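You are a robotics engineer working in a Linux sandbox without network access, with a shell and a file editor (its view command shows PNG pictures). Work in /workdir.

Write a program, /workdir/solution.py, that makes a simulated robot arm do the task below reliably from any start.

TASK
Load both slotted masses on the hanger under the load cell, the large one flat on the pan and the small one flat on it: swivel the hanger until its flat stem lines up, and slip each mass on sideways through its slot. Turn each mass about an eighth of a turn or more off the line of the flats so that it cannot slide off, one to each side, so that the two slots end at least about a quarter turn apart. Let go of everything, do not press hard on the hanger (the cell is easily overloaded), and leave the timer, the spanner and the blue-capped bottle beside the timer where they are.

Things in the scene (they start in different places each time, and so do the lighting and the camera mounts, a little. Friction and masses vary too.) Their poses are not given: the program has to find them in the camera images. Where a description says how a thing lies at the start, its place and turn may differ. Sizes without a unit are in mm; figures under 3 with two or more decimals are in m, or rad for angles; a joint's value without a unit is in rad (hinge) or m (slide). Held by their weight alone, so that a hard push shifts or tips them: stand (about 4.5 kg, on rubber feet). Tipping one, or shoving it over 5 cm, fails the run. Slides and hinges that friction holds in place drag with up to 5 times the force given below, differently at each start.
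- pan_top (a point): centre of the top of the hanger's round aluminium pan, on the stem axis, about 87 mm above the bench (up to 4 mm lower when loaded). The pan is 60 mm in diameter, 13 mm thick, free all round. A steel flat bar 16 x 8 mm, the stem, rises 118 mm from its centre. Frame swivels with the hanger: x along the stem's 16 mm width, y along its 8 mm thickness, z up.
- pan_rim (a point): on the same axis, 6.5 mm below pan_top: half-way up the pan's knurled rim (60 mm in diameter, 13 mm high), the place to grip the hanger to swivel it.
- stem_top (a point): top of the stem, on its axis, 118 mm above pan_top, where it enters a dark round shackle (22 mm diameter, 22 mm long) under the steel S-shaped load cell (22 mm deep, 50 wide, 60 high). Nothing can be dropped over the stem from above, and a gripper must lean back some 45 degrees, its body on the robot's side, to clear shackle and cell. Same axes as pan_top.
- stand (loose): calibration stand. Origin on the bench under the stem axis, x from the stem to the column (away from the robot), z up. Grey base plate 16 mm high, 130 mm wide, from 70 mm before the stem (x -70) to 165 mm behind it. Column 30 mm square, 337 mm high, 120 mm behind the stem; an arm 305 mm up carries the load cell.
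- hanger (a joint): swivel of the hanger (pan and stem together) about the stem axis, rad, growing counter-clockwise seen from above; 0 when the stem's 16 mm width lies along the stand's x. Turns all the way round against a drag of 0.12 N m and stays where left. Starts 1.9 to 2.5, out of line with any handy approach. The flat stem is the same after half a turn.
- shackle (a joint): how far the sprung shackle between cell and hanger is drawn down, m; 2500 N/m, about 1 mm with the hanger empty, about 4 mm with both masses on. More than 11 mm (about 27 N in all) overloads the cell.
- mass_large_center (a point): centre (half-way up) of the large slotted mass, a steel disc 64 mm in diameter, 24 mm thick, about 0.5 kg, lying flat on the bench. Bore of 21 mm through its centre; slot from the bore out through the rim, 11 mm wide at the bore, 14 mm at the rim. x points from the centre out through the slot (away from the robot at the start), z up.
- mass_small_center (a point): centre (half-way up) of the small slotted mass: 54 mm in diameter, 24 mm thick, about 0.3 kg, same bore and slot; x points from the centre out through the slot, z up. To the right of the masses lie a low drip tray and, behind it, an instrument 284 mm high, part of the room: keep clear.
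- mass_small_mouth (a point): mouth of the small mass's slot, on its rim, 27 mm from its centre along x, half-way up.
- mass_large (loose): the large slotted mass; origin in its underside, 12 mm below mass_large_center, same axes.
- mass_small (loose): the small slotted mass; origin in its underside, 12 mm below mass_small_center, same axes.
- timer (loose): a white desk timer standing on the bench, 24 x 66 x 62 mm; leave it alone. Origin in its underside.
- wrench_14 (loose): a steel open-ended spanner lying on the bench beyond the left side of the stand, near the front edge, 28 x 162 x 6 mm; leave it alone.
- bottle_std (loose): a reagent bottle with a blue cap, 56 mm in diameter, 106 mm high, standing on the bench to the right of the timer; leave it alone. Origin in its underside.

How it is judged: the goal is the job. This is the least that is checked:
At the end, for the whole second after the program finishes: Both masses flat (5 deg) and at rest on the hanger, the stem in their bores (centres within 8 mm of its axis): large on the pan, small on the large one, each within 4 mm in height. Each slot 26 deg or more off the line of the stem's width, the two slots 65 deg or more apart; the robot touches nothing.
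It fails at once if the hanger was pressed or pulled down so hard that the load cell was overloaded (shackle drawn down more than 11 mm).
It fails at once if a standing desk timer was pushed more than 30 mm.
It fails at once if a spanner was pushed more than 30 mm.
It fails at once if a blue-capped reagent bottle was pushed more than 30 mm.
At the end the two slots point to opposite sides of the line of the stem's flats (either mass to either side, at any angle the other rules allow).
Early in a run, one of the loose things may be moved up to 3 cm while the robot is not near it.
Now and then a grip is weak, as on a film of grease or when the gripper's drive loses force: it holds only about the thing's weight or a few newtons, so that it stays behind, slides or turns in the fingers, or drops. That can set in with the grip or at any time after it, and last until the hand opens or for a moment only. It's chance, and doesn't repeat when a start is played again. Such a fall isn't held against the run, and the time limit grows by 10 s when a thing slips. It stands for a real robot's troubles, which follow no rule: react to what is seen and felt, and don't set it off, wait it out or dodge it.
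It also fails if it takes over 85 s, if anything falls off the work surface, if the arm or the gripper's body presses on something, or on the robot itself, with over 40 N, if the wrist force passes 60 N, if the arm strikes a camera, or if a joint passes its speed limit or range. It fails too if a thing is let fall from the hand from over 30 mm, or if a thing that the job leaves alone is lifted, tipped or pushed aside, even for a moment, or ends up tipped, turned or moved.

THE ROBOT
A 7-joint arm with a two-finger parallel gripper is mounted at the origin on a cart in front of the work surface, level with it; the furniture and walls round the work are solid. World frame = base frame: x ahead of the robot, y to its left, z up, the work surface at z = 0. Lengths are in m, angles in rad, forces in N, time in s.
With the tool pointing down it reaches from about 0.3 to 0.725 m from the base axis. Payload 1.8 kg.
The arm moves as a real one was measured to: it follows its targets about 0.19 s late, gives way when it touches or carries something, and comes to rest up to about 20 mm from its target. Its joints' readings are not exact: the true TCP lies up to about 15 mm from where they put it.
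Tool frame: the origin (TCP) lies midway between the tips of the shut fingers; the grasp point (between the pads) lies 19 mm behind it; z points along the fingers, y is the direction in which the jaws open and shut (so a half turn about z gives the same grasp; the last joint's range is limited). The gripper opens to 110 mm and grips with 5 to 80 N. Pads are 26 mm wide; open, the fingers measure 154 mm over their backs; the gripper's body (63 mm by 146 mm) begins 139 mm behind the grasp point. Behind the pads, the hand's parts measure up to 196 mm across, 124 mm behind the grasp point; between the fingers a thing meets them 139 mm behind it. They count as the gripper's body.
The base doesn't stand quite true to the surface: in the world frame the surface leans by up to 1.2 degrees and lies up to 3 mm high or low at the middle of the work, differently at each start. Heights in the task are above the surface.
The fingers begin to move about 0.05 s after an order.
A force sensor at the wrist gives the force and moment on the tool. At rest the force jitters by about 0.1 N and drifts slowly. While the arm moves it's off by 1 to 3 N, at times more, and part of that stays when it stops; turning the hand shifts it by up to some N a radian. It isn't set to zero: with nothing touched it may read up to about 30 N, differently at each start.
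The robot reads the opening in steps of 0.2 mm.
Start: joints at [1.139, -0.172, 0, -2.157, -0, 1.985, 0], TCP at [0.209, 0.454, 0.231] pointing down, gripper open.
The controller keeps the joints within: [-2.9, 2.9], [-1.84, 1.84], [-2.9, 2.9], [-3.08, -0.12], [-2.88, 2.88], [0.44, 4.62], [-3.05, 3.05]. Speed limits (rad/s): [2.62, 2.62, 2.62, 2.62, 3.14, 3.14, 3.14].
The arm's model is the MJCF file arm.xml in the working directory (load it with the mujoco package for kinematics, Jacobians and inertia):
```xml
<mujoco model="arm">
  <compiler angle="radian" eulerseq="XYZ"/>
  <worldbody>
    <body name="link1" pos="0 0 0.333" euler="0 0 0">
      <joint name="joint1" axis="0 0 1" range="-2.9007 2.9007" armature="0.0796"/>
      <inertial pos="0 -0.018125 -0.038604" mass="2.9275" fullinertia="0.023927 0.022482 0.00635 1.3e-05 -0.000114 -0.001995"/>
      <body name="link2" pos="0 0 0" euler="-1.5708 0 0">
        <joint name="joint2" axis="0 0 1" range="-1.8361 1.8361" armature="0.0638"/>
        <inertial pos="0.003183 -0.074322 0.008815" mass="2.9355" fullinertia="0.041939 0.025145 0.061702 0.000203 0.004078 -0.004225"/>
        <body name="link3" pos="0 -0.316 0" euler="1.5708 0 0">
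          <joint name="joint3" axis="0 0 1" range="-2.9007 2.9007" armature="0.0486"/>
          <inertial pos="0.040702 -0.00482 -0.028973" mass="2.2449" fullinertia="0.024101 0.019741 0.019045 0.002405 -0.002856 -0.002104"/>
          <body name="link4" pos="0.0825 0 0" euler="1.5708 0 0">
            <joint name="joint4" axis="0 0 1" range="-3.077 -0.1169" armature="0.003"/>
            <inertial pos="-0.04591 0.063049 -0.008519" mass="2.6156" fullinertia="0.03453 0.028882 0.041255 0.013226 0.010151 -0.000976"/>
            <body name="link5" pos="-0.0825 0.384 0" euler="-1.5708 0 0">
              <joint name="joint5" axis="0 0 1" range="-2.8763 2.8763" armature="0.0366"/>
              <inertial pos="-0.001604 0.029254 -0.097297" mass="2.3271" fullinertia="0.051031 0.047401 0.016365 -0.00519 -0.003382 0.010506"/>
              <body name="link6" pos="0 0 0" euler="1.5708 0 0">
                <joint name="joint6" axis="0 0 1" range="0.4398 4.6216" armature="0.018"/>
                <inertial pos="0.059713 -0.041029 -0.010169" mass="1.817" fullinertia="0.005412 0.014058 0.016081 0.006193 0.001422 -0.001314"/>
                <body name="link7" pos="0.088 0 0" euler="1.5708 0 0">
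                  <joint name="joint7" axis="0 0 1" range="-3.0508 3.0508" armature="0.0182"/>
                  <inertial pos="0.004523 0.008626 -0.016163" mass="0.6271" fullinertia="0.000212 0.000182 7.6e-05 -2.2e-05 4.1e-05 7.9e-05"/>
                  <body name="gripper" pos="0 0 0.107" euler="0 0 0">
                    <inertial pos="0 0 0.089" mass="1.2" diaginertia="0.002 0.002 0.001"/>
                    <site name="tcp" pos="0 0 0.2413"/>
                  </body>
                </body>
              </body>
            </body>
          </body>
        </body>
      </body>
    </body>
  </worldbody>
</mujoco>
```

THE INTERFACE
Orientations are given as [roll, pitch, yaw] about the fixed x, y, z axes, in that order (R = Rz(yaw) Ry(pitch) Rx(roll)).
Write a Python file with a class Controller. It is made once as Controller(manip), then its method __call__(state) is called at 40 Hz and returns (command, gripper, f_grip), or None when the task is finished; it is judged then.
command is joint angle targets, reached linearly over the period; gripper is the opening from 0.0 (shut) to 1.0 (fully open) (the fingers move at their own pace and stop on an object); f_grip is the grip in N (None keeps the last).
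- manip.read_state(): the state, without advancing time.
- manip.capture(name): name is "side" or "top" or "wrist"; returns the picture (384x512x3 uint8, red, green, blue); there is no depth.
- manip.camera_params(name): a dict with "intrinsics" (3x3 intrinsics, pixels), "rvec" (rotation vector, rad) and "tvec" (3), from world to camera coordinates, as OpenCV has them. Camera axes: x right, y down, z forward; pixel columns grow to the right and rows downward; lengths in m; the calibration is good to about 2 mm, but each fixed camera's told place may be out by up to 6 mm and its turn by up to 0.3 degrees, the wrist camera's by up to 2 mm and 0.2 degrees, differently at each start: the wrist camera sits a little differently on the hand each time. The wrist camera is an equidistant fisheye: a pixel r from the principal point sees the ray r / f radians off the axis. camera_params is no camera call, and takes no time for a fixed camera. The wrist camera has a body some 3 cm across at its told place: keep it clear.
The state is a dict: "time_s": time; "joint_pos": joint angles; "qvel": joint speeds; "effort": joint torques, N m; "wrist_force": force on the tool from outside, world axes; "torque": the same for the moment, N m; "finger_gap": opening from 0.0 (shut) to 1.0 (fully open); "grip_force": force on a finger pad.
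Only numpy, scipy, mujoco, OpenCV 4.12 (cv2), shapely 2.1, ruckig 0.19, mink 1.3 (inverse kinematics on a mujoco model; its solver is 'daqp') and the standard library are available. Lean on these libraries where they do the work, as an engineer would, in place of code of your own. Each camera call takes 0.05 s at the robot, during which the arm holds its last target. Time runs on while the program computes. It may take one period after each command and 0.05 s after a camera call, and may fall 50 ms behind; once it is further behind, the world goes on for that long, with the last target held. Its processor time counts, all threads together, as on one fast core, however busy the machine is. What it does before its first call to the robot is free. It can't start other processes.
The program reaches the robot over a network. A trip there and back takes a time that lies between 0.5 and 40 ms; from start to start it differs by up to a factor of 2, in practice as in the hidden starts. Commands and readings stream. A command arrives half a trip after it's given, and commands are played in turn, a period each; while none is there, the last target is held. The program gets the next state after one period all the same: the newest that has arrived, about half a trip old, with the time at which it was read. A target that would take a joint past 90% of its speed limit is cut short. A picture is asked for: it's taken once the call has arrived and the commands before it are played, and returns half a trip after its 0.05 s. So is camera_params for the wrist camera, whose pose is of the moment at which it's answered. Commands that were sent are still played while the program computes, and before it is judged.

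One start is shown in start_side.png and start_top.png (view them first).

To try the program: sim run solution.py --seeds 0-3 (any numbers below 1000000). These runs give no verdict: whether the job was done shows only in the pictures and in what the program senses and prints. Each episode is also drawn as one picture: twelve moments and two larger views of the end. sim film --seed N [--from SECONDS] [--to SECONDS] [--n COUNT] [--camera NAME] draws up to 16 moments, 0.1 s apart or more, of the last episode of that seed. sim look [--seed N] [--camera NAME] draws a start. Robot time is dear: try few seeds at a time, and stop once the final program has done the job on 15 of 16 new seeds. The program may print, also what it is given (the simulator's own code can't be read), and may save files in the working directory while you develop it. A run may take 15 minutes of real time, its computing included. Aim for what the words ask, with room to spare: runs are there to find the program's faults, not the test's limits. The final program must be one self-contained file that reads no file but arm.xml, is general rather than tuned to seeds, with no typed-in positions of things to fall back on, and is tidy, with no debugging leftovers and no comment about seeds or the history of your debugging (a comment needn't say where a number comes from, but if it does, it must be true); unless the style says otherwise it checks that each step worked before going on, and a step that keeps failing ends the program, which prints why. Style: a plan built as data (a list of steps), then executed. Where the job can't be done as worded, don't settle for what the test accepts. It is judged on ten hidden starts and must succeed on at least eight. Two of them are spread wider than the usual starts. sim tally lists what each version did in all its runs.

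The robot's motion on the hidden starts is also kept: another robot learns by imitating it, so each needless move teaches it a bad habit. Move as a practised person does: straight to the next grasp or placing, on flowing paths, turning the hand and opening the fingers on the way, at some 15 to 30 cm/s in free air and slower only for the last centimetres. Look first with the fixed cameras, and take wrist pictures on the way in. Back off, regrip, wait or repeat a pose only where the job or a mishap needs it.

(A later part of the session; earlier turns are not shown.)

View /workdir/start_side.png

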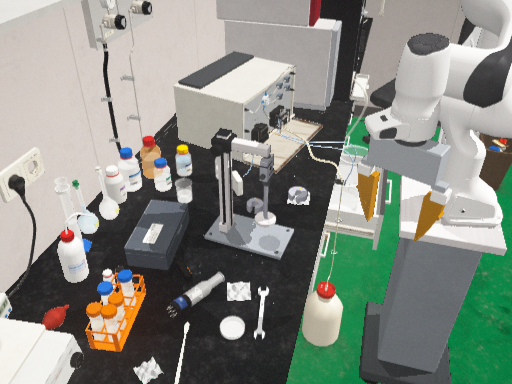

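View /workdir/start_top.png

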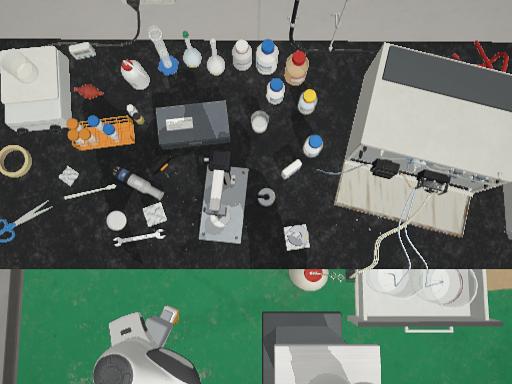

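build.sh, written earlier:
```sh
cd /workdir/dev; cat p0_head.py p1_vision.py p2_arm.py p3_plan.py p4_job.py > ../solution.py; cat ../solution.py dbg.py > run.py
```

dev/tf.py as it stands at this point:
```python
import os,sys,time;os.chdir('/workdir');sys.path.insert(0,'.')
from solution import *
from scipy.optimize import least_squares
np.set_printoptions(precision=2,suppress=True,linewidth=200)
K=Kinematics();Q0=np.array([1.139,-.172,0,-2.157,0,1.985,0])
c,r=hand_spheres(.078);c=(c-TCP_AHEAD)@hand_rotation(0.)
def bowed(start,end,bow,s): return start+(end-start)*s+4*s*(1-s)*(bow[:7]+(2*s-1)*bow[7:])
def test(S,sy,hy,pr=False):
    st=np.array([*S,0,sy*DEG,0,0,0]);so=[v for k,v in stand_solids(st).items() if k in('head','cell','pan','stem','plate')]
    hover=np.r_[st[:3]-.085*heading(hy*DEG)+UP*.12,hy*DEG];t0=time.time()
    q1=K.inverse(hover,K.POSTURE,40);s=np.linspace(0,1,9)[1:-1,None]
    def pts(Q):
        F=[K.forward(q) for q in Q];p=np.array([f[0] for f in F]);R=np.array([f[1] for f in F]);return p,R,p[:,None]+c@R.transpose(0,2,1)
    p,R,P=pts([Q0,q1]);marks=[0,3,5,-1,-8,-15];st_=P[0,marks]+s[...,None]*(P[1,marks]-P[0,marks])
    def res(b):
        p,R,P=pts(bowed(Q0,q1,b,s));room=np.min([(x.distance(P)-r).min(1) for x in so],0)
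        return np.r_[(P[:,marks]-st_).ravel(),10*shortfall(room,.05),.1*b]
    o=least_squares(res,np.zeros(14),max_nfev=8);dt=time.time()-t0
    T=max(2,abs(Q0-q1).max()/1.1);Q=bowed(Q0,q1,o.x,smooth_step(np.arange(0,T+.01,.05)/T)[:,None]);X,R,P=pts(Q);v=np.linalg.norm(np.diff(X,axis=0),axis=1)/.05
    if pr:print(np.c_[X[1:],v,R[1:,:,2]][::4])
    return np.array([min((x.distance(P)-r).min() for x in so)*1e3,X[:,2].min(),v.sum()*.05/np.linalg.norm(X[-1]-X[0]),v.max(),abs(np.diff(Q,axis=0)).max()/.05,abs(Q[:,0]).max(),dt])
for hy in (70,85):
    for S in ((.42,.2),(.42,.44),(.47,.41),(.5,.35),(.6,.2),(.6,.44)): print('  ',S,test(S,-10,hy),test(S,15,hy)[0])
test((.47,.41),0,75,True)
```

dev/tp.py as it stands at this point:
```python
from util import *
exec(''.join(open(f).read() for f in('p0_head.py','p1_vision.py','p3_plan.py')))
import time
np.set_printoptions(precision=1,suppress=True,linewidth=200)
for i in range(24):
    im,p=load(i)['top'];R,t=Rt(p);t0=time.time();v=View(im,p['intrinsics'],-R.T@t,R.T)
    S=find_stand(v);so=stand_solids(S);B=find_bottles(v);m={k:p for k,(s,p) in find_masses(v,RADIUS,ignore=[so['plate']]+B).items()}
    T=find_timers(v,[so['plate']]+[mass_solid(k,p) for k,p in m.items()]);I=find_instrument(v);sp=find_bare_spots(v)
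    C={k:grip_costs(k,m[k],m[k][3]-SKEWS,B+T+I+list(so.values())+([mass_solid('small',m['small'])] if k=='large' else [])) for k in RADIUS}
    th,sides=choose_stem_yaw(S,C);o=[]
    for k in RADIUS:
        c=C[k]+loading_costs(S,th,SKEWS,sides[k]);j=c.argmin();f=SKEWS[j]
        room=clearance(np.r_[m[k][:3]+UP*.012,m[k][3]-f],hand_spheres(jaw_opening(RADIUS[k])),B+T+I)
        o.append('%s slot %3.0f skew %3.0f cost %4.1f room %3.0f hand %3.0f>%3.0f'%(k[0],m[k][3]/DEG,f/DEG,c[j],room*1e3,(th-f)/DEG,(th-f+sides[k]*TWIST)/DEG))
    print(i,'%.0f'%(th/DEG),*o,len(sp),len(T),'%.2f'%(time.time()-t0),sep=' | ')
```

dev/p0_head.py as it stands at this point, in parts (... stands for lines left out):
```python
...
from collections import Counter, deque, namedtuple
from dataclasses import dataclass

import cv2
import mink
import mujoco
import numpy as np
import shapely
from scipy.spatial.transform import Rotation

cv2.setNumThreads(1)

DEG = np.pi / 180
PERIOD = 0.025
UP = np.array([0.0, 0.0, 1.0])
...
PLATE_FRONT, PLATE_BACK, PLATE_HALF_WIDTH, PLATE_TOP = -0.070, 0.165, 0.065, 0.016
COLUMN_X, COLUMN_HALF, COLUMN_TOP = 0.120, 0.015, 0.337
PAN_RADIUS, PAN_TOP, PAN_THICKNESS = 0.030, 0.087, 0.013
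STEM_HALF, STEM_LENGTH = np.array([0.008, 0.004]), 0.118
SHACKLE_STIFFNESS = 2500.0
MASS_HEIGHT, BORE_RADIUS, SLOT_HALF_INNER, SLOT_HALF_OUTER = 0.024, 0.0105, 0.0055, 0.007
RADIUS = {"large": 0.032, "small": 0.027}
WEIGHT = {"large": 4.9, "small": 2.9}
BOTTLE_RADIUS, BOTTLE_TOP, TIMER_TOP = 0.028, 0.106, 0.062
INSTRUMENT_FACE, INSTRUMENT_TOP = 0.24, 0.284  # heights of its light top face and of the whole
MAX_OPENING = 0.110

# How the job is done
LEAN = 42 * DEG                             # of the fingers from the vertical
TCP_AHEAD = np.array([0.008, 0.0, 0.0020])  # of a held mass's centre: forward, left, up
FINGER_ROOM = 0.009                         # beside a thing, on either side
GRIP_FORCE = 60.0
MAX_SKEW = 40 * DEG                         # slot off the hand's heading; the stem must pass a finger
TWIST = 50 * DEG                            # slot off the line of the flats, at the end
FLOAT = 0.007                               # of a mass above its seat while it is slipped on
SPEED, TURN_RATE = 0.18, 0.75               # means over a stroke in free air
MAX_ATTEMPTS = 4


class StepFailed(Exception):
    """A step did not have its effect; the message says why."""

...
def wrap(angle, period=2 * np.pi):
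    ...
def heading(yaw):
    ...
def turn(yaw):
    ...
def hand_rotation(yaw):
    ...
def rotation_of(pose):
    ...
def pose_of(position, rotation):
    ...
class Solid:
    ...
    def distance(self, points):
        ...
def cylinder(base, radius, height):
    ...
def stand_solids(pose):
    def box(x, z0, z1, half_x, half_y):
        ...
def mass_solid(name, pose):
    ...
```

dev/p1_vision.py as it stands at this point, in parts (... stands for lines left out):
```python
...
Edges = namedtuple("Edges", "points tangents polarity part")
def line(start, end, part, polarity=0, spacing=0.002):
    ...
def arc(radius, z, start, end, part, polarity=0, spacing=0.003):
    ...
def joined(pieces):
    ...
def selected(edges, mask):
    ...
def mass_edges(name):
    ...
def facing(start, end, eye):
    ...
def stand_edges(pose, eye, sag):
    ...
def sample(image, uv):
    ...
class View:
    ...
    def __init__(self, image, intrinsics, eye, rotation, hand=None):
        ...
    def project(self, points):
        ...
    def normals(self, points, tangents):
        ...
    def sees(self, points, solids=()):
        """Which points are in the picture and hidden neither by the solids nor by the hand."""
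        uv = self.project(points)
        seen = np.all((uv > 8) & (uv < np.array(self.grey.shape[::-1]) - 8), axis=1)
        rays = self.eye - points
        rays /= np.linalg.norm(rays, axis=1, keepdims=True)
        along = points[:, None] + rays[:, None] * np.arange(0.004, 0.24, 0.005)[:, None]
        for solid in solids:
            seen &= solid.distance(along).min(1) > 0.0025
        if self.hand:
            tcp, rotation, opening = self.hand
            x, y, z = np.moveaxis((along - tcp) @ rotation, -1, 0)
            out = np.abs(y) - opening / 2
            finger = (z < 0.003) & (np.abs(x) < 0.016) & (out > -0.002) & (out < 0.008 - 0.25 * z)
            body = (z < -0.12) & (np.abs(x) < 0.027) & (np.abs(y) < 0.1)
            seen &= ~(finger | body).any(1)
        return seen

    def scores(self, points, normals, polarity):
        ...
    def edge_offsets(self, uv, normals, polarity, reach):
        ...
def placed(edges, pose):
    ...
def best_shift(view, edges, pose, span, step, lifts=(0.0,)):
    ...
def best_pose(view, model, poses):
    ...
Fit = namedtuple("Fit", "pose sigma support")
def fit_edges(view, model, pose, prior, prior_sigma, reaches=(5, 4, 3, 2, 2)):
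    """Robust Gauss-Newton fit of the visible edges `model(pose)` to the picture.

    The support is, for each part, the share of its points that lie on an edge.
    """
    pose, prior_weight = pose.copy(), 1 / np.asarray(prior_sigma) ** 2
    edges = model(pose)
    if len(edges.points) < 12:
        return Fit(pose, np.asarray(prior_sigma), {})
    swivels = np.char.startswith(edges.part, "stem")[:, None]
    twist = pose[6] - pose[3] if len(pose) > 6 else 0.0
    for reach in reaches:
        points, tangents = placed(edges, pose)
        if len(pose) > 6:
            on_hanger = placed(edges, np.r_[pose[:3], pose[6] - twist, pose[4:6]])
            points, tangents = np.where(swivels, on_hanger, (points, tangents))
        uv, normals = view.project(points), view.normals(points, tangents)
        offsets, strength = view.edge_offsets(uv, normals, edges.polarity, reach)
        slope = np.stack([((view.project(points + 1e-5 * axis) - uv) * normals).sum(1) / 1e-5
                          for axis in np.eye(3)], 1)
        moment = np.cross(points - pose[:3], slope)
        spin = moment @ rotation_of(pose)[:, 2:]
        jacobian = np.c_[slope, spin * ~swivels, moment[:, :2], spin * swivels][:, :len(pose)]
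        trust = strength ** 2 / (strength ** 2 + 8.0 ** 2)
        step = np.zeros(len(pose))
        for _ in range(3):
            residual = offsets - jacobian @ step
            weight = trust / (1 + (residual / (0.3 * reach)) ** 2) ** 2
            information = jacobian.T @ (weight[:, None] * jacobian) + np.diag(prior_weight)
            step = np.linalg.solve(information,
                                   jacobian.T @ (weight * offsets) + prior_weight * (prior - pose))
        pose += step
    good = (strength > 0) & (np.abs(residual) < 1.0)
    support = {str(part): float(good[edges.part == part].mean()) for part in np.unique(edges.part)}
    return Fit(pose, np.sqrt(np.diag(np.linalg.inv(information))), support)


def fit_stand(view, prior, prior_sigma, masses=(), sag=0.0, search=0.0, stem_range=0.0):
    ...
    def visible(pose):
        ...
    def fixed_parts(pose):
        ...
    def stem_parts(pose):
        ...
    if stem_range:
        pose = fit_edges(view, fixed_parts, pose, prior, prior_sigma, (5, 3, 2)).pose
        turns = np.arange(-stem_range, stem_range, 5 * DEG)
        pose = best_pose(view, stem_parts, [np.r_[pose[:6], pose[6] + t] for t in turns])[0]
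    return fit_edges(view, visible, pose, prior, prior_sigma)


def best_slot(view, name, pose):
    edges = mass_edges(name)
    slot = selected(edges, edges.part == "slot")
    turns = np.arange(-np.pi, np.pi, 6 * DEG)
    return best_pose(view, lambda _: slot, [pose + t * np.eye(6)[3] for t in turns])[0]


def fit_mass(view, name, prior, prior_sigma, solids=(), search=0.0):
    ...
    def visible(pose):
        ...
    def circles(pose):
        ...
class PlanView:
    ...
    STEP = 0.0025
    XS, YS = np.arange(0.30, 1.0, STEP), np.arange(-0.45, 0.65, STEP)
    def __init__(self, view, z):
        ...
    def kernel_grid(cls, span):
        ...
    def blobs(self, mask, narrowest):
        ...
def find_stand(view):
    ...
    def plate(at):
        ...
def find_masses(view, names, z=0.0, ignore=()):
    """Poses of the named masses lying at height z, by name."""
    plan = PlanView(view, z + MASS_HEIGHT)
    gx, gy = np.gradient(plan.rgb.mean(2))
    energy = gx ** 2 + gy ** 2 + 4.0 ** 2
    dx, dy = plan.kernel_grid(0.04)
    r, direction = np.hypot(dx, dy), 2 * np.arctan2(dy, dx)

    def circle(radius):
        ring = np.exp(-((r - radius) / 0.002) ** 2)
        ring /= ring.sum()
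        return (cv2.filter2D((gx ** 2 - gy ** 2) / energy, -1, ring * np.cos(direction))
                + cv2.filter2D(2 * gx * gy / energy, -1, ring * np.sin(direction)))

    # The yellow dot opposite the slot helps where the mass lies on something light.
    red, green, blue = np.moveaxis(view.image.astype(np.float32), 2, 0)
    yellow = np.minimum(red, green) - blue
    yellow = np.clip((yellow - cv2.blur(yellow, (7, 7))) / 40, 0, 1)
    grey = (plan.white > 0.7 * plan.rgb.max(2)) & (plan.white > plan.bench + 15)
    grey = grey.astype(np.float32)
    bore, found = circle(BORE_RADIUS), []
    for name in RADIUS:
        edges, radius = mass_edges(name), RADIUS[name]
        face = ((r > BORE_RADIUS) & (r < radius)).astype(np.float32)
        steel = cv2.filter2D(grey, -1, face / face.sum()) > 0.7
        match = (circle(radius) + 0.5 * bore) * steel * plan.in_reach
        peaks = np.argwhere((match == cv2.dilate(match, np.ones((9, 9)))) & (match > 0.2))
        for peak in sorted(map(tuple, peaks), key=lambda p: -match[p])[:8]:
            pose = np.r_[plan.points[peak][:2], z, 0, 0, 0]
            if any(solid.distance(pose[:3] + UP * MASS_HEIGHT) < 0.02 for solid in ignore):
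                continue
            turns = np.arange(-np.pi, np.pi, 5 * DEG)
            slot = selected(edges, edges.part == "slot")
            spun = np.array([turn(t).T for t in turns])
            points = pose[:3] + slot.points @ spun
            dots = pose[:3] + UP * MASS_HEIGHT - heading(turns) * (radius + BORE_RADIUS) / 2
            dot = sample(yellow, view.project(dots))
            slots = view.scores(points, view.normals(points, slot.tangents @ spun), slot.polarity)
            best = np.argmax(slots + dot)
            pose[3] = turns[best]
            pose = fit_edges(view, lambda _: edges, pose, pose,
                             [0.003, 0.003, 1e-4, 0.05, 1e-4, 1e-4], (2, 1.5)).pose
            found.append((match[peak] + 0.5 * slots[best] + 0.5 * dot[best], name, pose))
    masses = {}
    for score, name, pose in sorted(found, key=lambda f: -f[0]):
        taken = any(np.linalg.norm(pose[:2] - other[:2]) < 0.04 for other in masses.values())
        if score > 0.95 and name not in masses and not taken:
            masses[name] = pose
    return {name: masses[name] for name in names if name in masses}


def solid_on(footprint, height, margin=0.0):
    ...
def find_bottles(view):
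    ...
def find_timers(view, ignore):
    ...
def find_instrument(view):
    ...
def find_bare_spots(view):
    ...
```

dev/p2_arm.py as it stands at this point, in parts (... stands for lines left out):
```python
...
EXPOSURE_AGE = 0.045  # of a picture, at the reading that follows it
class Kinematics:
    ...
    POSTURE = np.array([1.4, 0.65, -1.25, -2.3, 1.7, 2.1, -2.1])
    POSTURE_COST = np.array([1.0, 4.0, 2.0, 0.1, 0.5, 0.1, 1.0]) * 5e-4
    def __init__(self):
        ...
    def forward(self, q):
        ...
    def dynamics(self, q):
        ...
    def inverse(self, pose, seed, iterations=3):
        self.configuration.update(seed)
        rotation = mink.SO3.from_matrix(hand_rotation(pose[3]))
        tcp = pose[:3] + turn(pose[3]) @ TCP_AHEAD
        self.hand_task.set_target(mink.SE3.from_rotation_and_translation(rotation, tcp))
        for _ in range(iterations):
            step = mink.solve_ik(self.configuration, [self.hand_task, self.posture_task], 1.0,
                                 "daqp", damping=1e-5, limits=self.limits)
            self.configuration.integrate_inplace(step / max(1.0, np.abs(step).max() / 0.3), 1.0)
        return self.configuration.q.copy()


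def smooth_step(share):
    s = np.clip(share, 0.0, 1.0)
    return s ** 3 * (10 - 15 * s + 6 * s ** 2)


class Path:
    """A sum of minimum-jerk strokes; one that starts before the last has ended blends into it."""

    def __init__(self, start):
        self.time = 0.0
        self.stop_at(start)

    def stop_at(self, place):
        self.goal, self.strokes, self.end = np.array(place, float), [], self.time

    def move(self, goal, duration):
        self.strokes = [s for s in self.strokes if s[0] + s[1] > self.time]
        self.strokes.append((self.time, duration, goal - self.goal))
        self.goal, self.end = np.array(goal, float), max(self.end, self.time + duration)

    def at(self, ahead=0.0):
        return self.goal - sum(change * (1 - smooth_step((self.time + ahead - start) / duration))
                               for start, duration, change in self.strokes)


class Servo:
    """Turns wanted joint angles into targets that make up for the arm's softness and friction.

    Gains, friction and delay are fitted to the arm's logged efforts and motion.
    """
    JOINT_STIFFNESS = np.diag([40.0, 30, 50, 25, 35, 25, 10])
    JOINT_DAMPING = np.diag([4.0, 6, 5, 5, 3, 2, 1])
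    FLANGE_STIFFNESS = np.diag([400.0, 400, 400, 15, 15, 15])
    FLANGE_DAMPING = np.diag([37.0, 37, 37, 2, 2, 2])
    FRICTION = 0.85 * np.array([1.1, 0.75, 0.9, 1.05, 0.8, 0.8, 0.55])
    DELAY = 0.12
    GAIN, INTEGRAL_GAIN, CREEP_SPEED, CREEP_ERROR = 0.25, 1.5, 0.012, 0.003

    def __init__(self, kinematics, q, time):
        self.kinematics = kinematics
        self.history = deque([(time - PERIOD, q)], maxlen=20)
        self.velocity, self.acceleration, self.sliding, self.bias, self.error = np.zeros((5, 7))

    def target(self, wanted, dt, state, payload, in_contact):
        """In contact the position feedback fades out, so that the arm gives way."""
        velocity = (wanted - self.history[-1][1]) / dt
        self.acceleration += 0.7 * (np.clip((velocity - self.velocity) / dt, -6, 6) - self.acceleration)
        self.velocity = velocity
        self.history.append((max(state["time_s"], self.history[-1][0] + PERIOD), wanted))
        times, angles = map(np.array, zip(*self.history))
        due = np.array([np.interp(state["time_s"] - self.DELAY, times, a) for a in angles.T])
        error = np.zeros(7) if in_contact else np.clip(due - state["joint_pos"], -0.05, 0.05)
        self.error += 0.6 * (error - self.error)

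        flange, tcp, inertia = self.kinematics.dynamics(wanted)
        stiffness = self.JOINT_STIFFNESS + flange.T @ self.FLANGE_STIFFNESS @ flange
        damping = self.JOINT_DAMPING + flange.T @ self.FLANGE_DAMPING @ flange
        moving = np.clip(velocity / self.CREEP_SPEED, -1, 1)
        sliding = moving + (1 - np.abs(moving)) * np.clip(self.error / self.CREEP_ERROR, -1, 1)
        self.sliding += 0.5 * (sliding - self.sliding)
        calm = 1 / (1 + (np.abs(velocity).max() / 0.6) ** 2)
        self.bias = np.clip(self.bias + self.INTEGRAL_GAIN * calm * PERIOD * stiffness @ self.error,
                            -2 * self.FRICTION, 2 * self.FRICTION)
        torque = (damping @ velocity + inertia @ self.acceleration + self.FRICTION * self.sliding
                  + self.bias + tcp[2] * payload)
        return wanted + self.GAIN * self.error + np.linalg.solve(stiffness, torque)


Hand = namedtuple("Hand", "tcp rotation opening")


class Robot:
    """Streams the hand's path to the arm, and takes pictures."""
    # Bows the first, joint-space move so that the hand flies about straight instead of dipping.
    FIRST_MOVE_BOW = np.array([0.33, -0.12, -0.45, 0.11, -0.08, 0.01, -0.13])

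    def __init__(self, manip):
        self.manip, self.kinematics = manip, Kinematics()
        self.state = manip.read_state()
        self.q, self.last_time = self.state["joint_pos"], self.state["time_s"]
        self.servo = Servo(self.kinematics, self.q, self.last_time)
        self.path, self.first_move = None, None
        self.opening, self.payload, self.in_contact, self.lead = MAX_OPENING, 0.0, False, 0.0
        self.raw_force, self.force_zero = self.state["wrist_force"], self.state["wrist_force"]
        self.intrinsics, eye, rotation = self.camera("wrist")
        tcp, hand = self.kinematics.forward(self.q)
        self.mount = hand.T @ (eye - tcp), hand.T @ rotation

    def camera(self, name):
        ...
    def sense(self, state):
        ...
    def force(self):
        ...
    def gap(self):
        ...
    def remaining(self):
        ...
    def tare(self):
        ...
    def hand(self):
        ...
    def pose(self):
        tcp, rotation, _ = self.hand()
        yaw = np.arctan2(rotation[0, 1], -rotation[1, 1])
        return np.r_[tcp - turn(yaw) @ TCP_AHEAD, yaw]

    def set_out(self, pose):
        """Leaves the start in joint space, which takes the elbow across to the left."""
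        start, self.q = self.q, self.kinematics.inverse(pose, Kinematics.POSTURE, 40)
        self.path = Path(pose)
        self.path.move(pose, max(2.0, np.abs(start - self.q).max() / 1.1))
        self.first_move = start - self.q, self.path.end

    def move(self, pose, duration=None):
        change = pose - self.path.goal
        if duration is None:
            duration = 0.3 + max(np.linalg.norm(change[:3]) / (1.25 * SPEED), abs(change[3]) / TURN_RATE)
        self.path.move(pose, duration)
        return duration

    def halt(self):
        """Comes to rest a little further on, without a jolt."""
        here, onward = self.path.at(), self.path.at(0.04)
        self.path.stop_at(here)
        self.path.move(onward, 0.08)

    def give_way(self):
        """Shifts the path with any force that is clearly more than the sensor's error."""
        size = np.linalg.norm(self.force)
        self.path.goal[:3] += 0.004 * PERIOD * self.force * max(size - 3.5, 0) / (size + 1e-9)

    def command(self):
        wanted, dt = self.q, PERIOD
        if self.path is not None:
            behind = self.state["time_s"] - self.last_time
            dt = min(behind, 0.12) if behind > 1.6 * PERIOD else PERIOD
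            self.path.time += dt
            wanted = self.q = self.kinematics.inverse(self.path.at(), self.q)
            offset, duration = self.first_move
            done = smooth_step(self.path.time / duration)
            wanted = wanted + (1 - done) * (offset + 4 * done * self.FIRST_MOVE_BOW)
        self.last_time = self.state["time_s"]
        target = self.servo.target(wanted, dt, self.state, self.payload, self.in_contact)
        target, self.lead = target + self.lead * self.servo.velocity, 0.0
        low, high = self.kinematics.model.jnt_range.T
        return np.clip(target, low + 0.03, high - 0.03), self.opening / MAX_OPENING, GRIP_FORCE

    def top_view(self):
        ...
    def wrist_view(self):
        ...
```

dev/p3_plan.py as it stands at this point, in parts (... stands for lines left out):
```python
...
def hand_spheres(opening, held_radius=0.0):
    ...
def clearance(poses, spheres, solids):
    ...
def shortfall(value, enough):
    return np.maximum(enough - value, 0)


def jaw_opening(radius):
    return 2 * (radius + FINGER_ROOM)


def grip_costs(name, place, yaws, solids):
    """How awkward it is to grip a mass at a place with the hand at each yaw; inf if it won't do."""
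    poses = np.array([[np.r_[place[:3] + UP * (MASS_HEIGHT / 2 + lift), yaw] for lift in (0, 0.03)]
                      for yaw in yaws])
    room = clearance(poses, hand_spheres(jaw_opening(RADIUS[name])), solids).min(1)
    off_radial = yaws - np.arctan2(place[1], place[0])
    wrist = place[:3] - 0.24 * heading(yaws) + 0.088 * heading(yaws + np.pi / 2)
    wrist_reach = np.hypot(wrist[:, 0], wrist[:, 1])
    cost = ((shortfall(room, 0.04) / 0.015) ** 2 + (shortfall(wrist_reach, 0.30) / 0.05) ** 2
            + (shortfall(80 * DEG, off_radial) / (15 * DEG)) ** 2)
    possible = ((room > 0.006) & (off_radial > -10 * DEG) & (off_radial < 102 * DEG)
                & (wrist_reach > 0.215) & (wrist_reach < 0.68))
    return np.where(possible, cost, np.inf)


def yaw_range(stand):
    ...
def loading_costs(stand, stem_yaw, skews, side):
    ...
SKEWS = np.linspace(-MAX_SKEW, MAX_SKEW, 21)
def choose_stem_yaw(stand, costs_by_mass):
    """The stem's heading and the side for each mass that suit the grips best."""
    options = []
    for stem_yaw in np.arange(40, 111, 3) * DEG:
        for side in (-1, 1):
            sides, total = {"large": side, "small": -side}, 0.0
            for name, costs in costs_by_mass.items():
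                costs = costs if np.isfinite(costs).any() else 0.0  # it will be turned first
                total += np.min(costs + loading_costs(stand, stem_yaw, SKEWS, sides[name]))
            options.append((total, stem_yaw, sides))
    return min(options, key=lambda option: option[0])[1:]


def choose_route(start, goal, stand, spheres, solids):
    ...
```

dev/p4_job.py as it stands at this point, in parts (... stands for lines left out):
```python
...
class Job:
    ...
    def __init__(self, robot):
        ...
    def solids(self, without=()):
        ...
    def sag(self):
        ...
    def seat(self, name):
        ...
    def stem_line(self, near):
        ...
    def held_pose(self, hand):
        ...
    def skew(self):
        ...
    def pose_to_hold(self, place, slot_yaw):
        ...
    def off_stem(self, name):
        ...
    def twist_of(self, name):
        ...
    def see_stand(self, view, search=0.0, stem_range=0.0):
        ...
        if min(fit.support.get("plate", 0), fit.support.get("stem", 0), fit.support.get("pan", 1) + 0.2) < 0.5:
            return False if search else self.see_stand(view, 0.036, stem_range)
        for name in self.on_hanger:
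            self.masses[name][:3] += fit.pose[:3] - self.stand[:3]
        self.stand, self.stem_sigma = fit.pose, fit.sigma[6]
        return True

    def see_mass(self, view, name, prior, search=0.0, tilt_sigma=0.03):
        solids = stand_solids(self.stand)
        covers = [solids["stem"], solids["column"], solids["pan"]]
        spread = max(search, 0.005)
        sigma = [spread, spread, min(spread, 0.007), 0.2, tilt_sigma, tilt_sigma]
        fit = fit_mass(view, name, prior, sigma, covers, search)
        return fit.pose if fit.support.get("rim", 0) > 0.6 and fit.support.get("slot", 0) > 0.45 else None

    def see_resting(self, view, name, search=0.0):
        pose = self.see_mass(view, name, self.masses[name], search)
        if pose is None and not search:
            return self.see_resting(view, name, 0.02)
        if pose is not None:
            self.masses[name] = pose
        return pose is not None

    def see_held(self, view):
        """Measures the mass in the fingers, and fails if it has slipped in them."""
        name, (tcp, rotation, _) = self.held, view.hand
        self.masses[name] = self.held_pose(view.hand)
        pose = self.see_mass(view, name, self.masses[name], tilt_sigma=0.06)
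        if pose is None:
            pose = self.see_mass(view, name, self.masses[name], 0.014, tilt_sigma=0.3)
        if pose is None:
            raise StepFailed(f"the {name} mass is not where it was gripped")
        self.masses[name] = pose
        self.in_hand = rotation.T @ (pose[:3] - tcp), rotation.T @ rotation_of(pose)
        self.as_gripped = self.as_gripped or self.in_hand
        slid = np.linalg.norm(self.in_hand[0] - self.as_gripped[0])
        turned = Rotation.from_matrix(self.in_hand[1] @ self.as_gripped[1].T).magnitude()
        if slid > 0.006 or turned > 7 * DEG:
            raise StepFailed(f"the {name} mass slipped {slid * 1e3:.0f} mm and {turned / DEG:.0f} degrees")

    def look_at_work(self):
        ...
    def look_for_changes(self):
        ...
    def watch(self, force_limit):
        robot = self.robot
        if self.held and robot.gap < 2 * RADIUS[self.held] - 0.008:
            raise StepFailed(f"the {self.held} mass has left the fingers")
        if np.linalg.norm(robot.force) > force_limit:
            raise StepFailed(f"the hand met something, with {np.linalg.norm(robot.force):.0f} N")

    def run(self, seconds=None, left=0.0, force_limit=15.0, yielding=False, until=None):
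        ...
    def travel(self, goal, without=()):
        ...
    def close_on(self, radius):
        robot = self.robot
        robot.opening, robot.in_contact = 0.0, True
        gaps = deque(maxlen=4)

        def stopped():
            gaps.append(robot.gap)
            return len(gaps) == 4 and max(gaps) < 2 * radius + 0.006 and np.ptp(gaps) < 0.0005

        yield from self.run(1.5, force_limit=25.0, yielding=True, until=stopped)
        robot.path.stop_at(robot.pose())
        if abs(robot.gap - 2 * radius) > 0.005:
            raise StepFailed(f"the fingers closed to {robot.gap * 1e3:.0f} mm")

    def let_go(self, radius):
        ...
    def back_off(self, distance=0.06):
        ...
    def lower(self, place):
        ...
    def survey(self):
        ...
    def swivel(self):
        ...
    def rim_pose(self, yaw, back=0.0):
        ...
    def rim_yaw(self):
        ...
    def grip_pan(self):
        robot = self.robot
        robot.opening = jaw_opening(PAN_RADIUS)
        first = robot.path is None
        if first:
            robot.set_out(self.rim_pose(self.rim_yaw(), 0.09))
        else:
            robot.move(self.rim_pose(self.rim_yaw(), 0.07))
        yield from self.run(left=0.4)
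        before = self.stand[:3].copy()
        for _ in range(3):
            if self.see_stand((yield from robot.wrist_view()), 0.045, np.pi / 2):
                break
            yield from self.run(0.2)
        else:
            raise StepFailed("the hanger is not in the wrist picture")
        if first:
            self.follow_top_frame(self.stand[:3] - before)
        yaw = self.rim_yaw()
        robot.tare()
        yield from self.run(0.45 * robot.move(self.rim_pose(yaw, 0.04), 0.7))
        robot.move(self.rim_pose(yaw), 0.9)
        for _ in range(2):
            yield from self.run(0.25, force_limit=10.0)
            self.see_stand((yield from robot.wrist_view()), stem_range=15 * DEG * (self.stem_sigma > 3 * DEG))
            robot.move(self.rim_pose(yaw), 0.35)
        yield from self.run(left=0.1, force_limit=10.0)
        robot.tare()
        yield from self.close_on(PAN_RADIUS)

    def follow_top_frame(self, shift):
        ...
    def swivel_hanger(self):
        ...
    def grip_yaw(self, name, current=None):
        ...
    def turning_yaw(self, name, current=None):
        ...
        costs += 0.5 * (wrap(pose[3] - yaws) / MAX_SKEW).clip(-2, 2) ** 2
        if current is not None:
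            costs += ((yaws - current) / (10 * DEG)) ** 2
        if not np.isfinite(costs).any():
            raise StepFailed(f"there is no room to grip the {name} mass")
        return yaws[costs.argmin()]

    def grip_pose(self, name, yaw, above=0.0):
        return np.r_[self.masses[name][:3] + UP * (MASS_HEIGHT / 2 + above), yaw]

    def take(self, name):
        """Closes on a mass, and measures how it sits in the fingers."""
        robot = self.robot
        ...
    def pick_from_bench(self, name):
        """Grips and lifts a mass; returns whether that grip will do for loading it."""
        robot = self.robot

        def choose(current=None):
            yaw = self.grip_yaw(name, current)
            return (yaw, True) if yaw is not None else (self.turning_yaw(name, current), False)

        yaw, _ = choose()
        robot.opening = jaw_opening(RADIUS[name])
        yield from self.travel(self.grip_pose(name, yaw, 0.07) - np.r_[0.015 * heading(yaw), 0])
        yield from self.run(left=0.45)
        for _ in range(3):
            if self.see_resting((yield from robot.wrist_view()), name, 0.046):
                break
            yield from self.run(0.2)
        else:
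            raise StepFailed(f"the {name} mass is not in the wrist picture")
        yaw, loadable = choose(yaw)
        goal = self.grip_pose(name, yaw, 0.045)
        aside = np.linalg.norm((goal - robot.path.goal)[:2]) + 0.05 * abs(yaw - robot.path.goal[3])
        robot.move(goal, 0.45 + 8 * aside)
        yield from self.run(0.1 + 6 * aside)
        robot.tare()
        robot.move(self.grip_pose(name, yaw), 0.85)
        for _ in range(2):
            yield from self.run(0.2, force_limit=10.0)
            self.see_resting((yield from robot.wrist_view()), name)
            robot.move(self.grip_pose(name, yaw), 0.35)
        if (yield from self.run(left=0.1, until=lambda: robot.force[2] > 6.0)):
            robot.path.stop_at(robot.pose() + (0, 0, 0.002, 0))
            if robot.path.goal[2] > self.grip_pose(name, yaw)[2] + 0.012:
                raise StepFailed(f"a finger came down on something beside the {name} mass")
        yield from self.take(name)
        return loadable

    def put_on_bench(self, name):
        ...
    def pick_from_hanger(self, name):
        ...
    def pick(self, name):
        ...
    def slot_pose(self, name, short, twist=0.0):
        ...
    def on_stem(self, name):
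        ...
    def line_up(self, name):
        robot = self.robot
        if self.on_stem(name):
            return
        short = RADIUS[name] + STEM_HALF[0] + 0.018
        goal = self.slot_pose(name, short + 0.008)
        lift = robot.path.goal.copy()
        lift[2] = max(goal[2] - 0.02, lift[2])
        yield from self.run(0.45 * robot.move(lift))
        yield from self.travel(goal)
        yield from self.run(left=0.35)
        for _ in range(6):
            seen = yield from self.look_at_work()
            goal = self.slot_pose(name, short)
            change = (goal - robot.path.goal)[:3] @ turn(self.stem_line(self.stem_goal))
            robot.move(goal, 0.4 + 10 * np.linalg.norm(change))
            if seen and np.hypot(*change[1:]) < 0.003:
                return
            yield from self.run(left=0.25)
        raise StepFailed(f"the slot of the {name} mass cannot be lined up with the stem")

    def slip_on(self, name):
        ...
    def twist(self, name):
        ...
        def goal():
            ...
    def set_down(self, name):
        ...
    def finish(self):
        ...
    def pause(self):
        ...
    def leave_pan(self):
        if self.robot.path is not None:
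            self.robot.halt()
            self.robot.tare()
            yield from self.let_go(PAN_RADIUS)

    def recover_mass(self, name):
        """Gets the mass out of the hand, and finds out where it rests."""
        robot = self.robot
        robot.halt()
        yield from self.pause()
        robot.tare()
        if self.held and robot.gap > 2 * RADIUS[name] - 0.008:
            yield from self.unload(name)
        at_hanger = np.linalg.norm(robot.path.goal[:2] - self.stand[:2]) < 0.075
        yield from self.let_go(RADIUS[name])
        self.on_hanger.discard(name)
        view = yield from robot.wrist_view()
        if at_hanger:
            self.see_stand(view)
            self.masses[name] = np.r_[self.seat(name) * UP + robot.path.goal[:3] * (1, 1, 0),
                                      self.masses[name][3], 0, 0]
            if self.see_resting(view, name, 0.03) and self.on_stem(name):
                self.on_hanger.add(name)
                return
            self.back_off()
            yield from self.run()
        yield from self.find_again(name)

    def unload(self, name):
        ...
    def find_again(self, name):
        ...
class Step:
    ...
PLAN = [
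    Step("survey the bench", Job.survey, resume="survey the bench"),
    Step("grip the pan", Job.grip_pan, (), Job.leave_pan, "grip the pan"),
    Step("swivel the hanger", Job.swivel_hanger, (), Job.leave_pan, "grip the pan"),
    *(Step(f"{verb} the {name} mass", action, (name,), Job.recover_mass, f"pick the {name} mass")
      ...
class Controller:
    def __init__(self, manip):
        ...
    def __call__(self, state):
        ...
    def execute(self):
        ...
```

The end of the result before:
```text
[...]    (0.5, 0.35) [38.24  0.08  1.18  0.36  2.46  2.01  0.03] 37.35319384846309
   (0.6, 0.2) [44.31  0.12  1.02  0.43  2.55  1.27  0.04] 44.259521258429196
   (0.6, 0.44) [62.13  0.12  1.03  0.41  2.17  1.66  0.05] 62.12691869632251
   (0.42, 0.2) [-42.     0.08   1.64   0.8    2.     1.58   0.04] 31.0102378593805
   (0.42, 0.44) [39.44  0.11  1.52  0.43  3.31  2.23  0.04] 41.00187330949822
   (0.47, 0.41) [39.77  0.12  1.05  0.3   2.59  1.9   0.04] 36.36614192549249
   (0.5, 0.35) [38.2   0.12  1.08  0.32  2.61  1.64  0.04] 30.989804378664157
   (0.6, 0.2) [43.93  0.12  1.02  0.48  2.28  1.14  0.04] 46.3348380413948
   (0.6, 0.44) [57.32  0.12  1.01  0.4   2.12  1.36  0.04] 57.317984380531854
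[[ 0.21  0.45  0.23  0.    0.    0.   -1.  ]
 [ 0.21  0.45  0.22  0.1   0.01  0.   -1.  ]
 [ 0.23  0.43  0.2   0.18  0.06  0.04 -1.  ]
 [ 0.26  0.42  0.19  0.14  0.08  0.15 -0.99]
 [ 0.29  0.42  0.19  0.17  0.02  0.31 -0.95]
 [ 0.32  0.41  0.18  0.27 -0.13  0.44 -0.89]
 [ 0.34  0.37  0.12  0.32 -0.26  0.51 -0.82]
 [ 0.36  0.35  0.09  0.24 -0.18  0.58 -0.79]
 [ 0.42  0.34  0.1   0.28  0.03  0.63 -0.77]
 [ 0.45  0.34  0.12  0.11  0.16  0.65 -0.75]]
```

```bash
cd /workdir/dev; sed -i 's/max_nfev=8/max_nfev=25,ftol=.01/; s/np.linspace(0,1,9)/np.linspace(0,1,13)/; s/-.085\*heading(hy\*DEG)+UP\*.12/-.095*heading(hy*DEG)+UP*.135/; s/10\*shortfall(room,.05),.1\*b/6*shortfall(room,.055),.15*b/; s/(.42,.2),(.42,.44),/(.42,.2),(.46,.22),(.44,.3),(.42,.44),/; s/(70,85)/(65,75)/' tf.py; python tf.py
```

```text
   (0.42, 0.2) [49.    0.14  1.02  0.41  2.12  1.14  0.03] 48.52542930333382
   (0.46, 0.22) [34.27  0.11  1.32  0.62  3.33  1.98  0.05] 36.59624656043802
   (0.44, 0.3) [35.22  0.13  1.4   0.5   3.43  2.33  0.05] 34.20588216572263
   (0.42, 0.44) [51.01  0.14  1.29  0.34  3.35  2.91  0.06] 51.888477549066415
   (0.47, 0.41) [40.14  0.1   1.26  0.33  2.79  2.38  0.06] 47.380255774715
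   (0.5, 0.35) [42.13  0.12  1.14  0.38  2.82  2.17  0.05] 45.619012269933926
   (0.6, 0.2) [50.86  0.13  1.03  0.43  2.51  1.4   0.03] 51.18833890128457
   (0.6, 0.44) [75.46  0.13  1.04  0.4   2.28  1.8   0.02] 74.75802836056513
   (0.42, 0.2) [32.97  0.12  1.44  0.63  2.99  1.78  0.05] 32.39502917066384
   (0.46, 0.22) [37.18  0.12  1.24  0.56  2.89  1.73  0.05] 35.621883930927595
   (0.44, 0.3) [37.88  0.13  1.34  0.53  3.21  2.06  0.06] 37.78511431230659
   (0.42, 0.44) [40.05  0.12  1.66  0.42  2.79  2.48  0.03] 40.73240158128266
   (0.47, 0.41) [42.96  0.12  1.13  0.29  2.65  2.14  0.05] 43.440067504113564
   (0.5, 0.35) [44.51  0.13  1.08  0.35  2.77  1.92  0.05] 44.05498723044611
   (0.6, 0.2) [49.57  0.14  1.01  0.45  2.37  1.16  0.03] 49.53425535272584
   (0.6, 0.44) [74.21  0.14  1.02  0.39  2.03  1.58  0.02] 74.2098286687923
[[ 0.21  0.45  0.23  0.    0.    0.   -1.  ]
 [ 0.21  0.45  0.22  0.08  0.02  0.01 -1.  ]
 [ 0.23  0.44  0.2   0.16  0.07  0.05 -1.  ]
 [ 0.25  0.43  0.2   0.15  0.09  0.15 -0.98]
 [ 0.28  0.41  0.2   0.15 -0.03  0.29 -0.96]
 [ 0.3   0.39  0.18  0.19 -0.26  0.44 -0.86]
 [ 0.32  0.38  0.15  0.23 -0.36  0.58 -0.73]
 [ 0.37  0.37  0.13  0.3  -0.19  0.68 -0.71]
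 [ 0.42  0.35  0.13  0.24  0.04  0.67 -0.74]
 [ 0.45  0.33  0.14  0.08  0.16  0.65 -0.74]]
```

```bash
cd /workdir/dev; cat > ed.py <<'E'
def sub(f,*pairs):
    s=open(f).read()
    for a,b in zip(pairs[::2],pairs[1::2]):
        if isinstance(a,tuple):
            i=s.index(a[0]);j=s.index(a[1],i) if a[1] else len(s);s=s[:i]+b+s[j:]
        else:
            assert s.count(a)==1,(f,a,s.count(a));s=s.replace(a,b)
    open(f,'w').write(s)
E
python - <<'E'
from ed import sub
sub('p0_head.py',"from scipy.spatial","from scipy.optimize import least_squares\nfrom scipy.spatial",
"MAX_OPENING = 0.110\n","MAX_OPENING = 0.110\nSQUEEZE = 0.009  # the fingers bend, so on a thing they read up to this much less than its width\n")
sub('p1_vision.py',"""            body = (z < -0.12) & (np.abs(x) < 0.027) & (np.abs(y) < 0.1)
            seen &= ~(finger | body).any(1)""","""            carrier = (z < -0.12) & (np.abs(x) < 0.024) & (out > -0.004) & (out < 0.045)
            body = (z < -0.155) & (np.abs(x) < 0.034) & (np.abs(y) < 0.076)
            seen &= ~(finger | carrier | body).any(1)""",
"""    support = {str(part): float(good[edges.part == part].mean()) for part in np.unique(edges.part)}""",
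"""    support = {str(part): float(good[edges.part == part].mean())
               for part, count in zip(*np.unique(edges.part, return_counts=True)) if count >= 8}""",
("def best_slot(","# ------"),'''def yellowness(rgb):
    return np.minimum(rgb[..., 0], rgb[..., 1]).astype(np.float32) - rgb[..., 2]


def dot_radius(name):
    """A yellow dot marks a mass's top face, opposite the slot."""
    return (RADIUS[name] + BORE_RADIUS) / 2


def slot_by_dot(view, name, pose, solids):
    """The slot's heading from the yellow dot, which shows when the stem hides the slot; or None."""
    turns = np.arange(-180, 180, 3) * DEG
    ring = pose[:3] + (UP * MASS_HEIGHT - dot_radius(name) * heading(turns)) @ rotation_of(pose).T
    yellow, seen = yellowness(sample(view.image, view.project(ring))), view.sees(ring, solids)
    yellow = (yellow - np.median(yellow)) * seen
    dot = np.clip(yellow - yellow.max() / 2, 0, None)
    off_peak = wrap(turns - turns[yellow.argmax()])
    if yellow.max() < 22 or (dot > 0).sum() < 3 or np.abs(off_peak[dot > 0]).max() > 30 * DEG:
        return None
    return pose[3] + turns[yellow.argmax()] + dot @ off_peak / dot.sum()


def fit_mass(view, name, prior, prior_sigma, solids=(), search=0.0):
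    """A mass in a wrist picture; `solids` may hide parts of it."""
    edges = mass_edges(name)

    def visible(pose):
        return selected(edges, view.sees(placed(edges, pose)[0], solids))

    pose, prior, prior_sigma = prior.copy(), prior.copy(), np.array(prior_sigma)
    circles, slot = selected(edges, edges.part != "slot"), selected(edges, edges.part == "slot")
    if search:
        pose = best_shift(view, circles, pose, search, 0.002)
    pose = fit_edges(view, lambda at: selected(circles, view.sees(placed(circles, at)[0], solids)),
                     pose, prior, prior_sigma, (5, 4, 3)).pose
    by_dot = slot_by_dot(view, name, pose, solids)
    if by_dot is not None:
        change = wrap(by_dot - prior[3])
        share = 1.0 if abs(change) > 6 * DEG else 1 / (1 + (2 * DEG / prior_sigma[3]) ** 2)
        pose[3] = prior[3] = prior[3] + share * change
        prior_sigma[3] = min(prior_sigma[3], 2 * DEG)
    elif search:
        turns = np.arange(-180, 180, 6) * DEG
        best, score = best_pose(view, lambda _: slot, [pose + t * np.eye(6)[3] for t in turns])
        if score > 0.55:
            pose[3] = prior[3] = best[3]
    fit = fit_edges(view, visible, pose, prior, prior_sigma, (3, 2, 2))
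    if by_dot is not None:
        fit.support["dot"] = 1.0
    return fit


''',
"""    red, green, blue = np.moveaxis(view.image.astype(np.float32), 2, 0)
    yellow = np.minimum(red, green) - blue
""","    yellow = yellowness(view.image)\n","heading(turns) * (radius + BORE_RADIUS) / 2","heading(turns) * dot_radius(name)",
"# The yellow dot opposite the slot helps","# The yellow dot helps")
sub('p2_arm.py',("    # Bows the first","    def __init__(self, manip)"),"\n",
"        return self.configuration.q.copy()\n",'''        return self.configuration.q.copy()

    def pose(self, q):
        tcp, rotation = self.forward(q)
        yaw = np.arctan2(rotation[0, 1], -rotation[1, 1])
        return np.r_[tcp - turn(yaw) @ TCP_AHEAD, yaw]

    def reach(self, pose):
        """Joint angles for a pose, followed from the posture so as to stay on its branch."""
        q = self.POSTURE
        for between in np.linspace(self.pose(q), pose, 20):
            q = self.inverse(between, q)
        return self.inverse(pose, q, 10)
''',
("""        tcp, rotation, _ = self.hand()
        yaw""","    def move(self, pose, duration=None)"),'''        return self.kinematics.pose(self.state["joint_pos"])

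    def set_out(self, pose, solids):
        """Leaves the start in joint space, as the elbow has to cross over to the left.

        The move is bowed so that the hand flies about straight, and clear of the solids.
        """
        start, end = self.q, self.kinematics.reach(pose)
        centres, radii = hand_spheres(self.opening)
        centres = (centres - TCP_AHEAD) @ hand_rotation(0.0)

        def joints(share, bow):
            return start + (end - start) * share + 4 * share * (1 - share) * (bow[:7] + (2 * share - 1) * bow[7:])

        def hand_points(qs):
            return np.array([tcp + centres @ rotation.T for tcp, rotation in map(self.kinematics.forward, qs)])

        shares = np.linspace(0, 1, 13)[:, None]
        straight = np.linspace(*hand_points([start, end]), len(shares))

        def faults(bow):
            points = hand_points(joints(shares, bow))
            room = np.min([(solid.distance(points) - radii).min(1) for solid in solids], 0)
            return np.r_[(points - straight)[:, ::6].ravel(), 6 * shortfall(room, 0.055), 0.15 * bow]

        bow = least_squares(faults, np.zeros(14), ftol=0.01, max_nfev=25).x
        qs = joints(smooth_step(np.linspace(0, 1, 41))[:, None], bow)
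        tcps = [self.kinematics.forward(q)[0] for q in qs]
        duration = 40 * max(np.abs(np.diff(qs, axis=0)).max() / 1.9,
                            np.linalg.norm(np.diff(tcps, axis=0), axis=1).max() / 0.4)
        self.q, self.path = end, Path(pose)
        self.path.move(pose, duration)
        self.first_move = lambda time: joints(smooth_step(time / duration), bow) - end

''',
("    def halt(self):","    def give_way"),'''    def halt(self):
        """Slows down along the path, and drops the rest of it."""
        for self.pace in np.linspace(0.8, 0.0, 6):
            yield
        self.path.stop_at(self.path.at())
        self.pace = 1.0

''',"self.path, self.first_move = None, None","self.path, self.first_move, self.pace = None, None, 1.0",
("            self.path.time += dt\n","        self.last_time = self.state"),'''            self.path.time += dt * self.pace
            self.q = self.kinematics.inverse(self.path.at(), self.q)
            wanted = self.q + self.first_move(self.path.time)
''')
sub('p3_plan.py',"""    poses = np.array([[np.r_[place[:3] + UP * (MASS_HEIGHT / 2 + lift), yaw] for lift in (0, 0.03)]
                      for yaw in yaws])
""","""    poses = np.array([[grip_pose(place, yaw, *way) for way in ((0, 0), (0.035, 0), HOVER)] for yaw in yaws])
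""","def grip_costs(",'''def grip_pose(place, yaw, above=0.0, back=0.0):
    """The hand pose for a mass whose underside is at a place, or one on the way there."""
    return np.r_[place[:3] + UP * (MASS_HEIGHT / 2 + above) - back * heading(yaw), yaw]


def grip_costs(''',"""{"large": side, "small": -side}, 0.0""","""{"large": side, "small": -side}, ((stand[6] - stem_yaw) / (50 * DEG)) ** 2""")
sub('p0_head.py',"SPEED, TURN_RATE","HOVER = 0.065, 0.045                        # above and back from a mass, for a first look at it\nSPEED, TURN_RATE")
s=open('p4_job.py').read()
import re
s=s.replace("self.grip_pose(name, ","grip_pose(self.masses[name], ").replace("2 * RADIUS[self.held] - 0.008","2 * RADIUS[self.held] - SQUEEZE").replace("2 * RADIUS[name] - 0.008","2 * RADIUS[name] - SQUEEZE")
open('p4_job.py','w').write(s)
sub('p4_job.py',("    def grip_pose(","    def take("),"",
"grip_pose(self.masses[name], yaw, 0.07) - np.r_[0.015 * heading(yaw), 0]","grip_pose(self.masses[name], yaw, *HOVER)",
("        goal = grip_pose(self.masses[name], yaw, 0.045)","        robot.tare()"),'''        change = grip_pose(self.masses[name], yaw, *HOVER) - robot.path.goal
        aside = np.linalg.norm(change[:3]) + 0.06 * abs(change[3])
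        robot.move(grip_pose(self.masses[name], yaw, 0.042), 0.6 + 8 * aside)
        yield from self.run(0.2 + 6 * aside)
''',
"if abs(robot.gap - 2 * radius) > 0.005:","if not -SQUEEZE < robot.gap - 2 * radius < 0.003:",
("    def see_mass(","    def see_resting"),'''    def see_mass(self, view, name, prior, sigmas, search=0.0):
        """The pose of a mass, or None; `sigmas` are the prior's, for place, heading and tilt."""
        solids = stand_solids(self.stand)
        place, yaw, tilt = sigmas
        fit = fit_mass(view, name, prior, [place, place, min(place, 0.007), yaw, tilt, tilt],
                       [solids[part] for part in ("stem", "column", "pan")], search)
        support = fit.support
        round_enough = support.get("rim", 0) > 0.65 and support.get("bore", 1) > 0.45
        return fit.pose if round_enough and ("dot" in support or support.get("slot", 1) > 0.55) else None

''',"pose = self.see_mass(view, name, self.masses[name], search)","pose = self.see_mass(view, name, self.masses[name], (max(search, 0.005), 0.1, 0.02), search)",
"self.masses[name], tilt_sigma=0.06)","self.masses[name], (0.0006, 0.015, 0.015))",
"self.masses[name], 0.014, tilt_sigma=0.3)","self.masses[name], (0.01, 0.3, 0.3), 0.014)",
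"""            robot.set_out(self.rim_pose(self.rim_yaw(), 0.09))""","""            solids = stand_solids(self.stand)
            robot.set_out(self.rim_pose(75 * DEG, 0.10),
                          [solids[part] for part in ("plate", "pan", "stem", "cell", "head")])""",
"        yield from self.run(left=0.4)\n        before","        yield from self.run(left=0.35)\n        before",
"yield from self.run(0.45 * robot.move(self.rim_pose(yaw, 0.04), 0.7))","yield from self.run(0.45 * robot.move(self.rim_pose(yaw, 0.045)))",
"            self.robot.halt()","            yield from self.robot.halt()","        robot.halt()\n","        yield from robot.halt()\n")
E
sh build.sh; cd ..; sim run dev/run.py --seeds 1-3
```

```text
seed 1: ran (29.85 s, 0.44 s of it while the program computed)
  peaks (forces smoothed over 0.04 s; joint_speed as a share of its limit): {'wrist_N': 7.78, 'joint_speed': 0.76}
  printed:
    23.6 s, set down the small mass: the small mass does not show on the hanger
    26.0 s, set down the small mass: the small mass is nowhere to be seen
    27.1 s, set down the small mass: the small mass is nowhere to be seen
    28.2 s, set down the small mass: the small mass is nowhere to be seen
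    Giving up: 'set down the small mass' failed 4 times.
    data/r1799215939.89.pkl 0.0 0.2 4.2 6.3 9.1 10.5 11.9 13.1 14.5 17.7 19.9 21.4 22.7 23.6 26.0 27.1
seed 2: ran (25.22 s, 0.57 s of it while the program computed)
  peaks (forces smoothed over 0.04 s; joint_speed as a share of its limit): {'wrist_N': 8.29, 'joint_speed': 0.73}
  printed:
    9.7 s, line up the large mass: the large mass is not where it was gripped
    17.4 s, twist the large mass: the large mass is not where it was gripped
    20.4 s, pick the large mass: there is no room to grip the large mass
    21.5 s, pick the large mass: there is no room to grip the large mass
    22.5 s, pick the large mass: there is no room to grip the large mass
    23.6 s, pick the large mass: there is no room to grip the large mass
    Giving up: 'pick the large mass' failed 4 times.
    data/r1799215940.68.pkl 0.0 0.3 4.1 5.7 8.3 9.7 12.5 14.2 15.2 16.6 17.4 20.4 20.4 21.5 21.5 22.5 22.5 23.6
seed 3: ran (43.81 s, 0.68 s of it while the program computed)
  peaks (forces smoothed over 0.04 s; joint_speed as a share of its limit): {'wrist_N': 7.93, 'joint_speed': 0.74}
  printed:
    11.6 s, slip on the large mass: the large mass is not where it was gripped
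    16.2 s, twist the large mass: the large mass is not where it was gripped
    19.0 s, pick the large mass: the large mass does not show between the fingers
    20.6 s, pick the large mass: the large mass does not show between the fingers
    29.9 s, slip on the small mass: the small mass is not where it was gripped
    33.0 s, slip on the small mass: the small mass is nowhere to be seen
    35.7 s, pick the small mass: the small mass is not in the wrist picture
    37.5 s, pick the small mass: the small mass is nowhere to be seen
    40.3 s, pick the small mass: the small mass is not in the wrist picture
    42.2 s, pick the small mass: the small mass is nowhere to be seen
    Giving up: 'pick the small mass' failed 4 times.
    data/r1799215968.49.pkl 0.0 0.3 4.1 5.3 8.4 10.1 11.6 13.0 14.4 14.4 15.0 16.2 18.0 19.0 19.6 20.6 21.2 22.7 22.7 22.7 24.1 25.1 27.9 29.1 29.9 33.0 34.0 35.7 37.5 38.6 40.3
seed 1 drawn, picture: /workdir/pics/film_29_1.png
seed 2 drawn, picture: /workdir/pics/film_29_2.png
seed 3 drawn, picture: /workdir/pics/film_29_3.png
3 run
```

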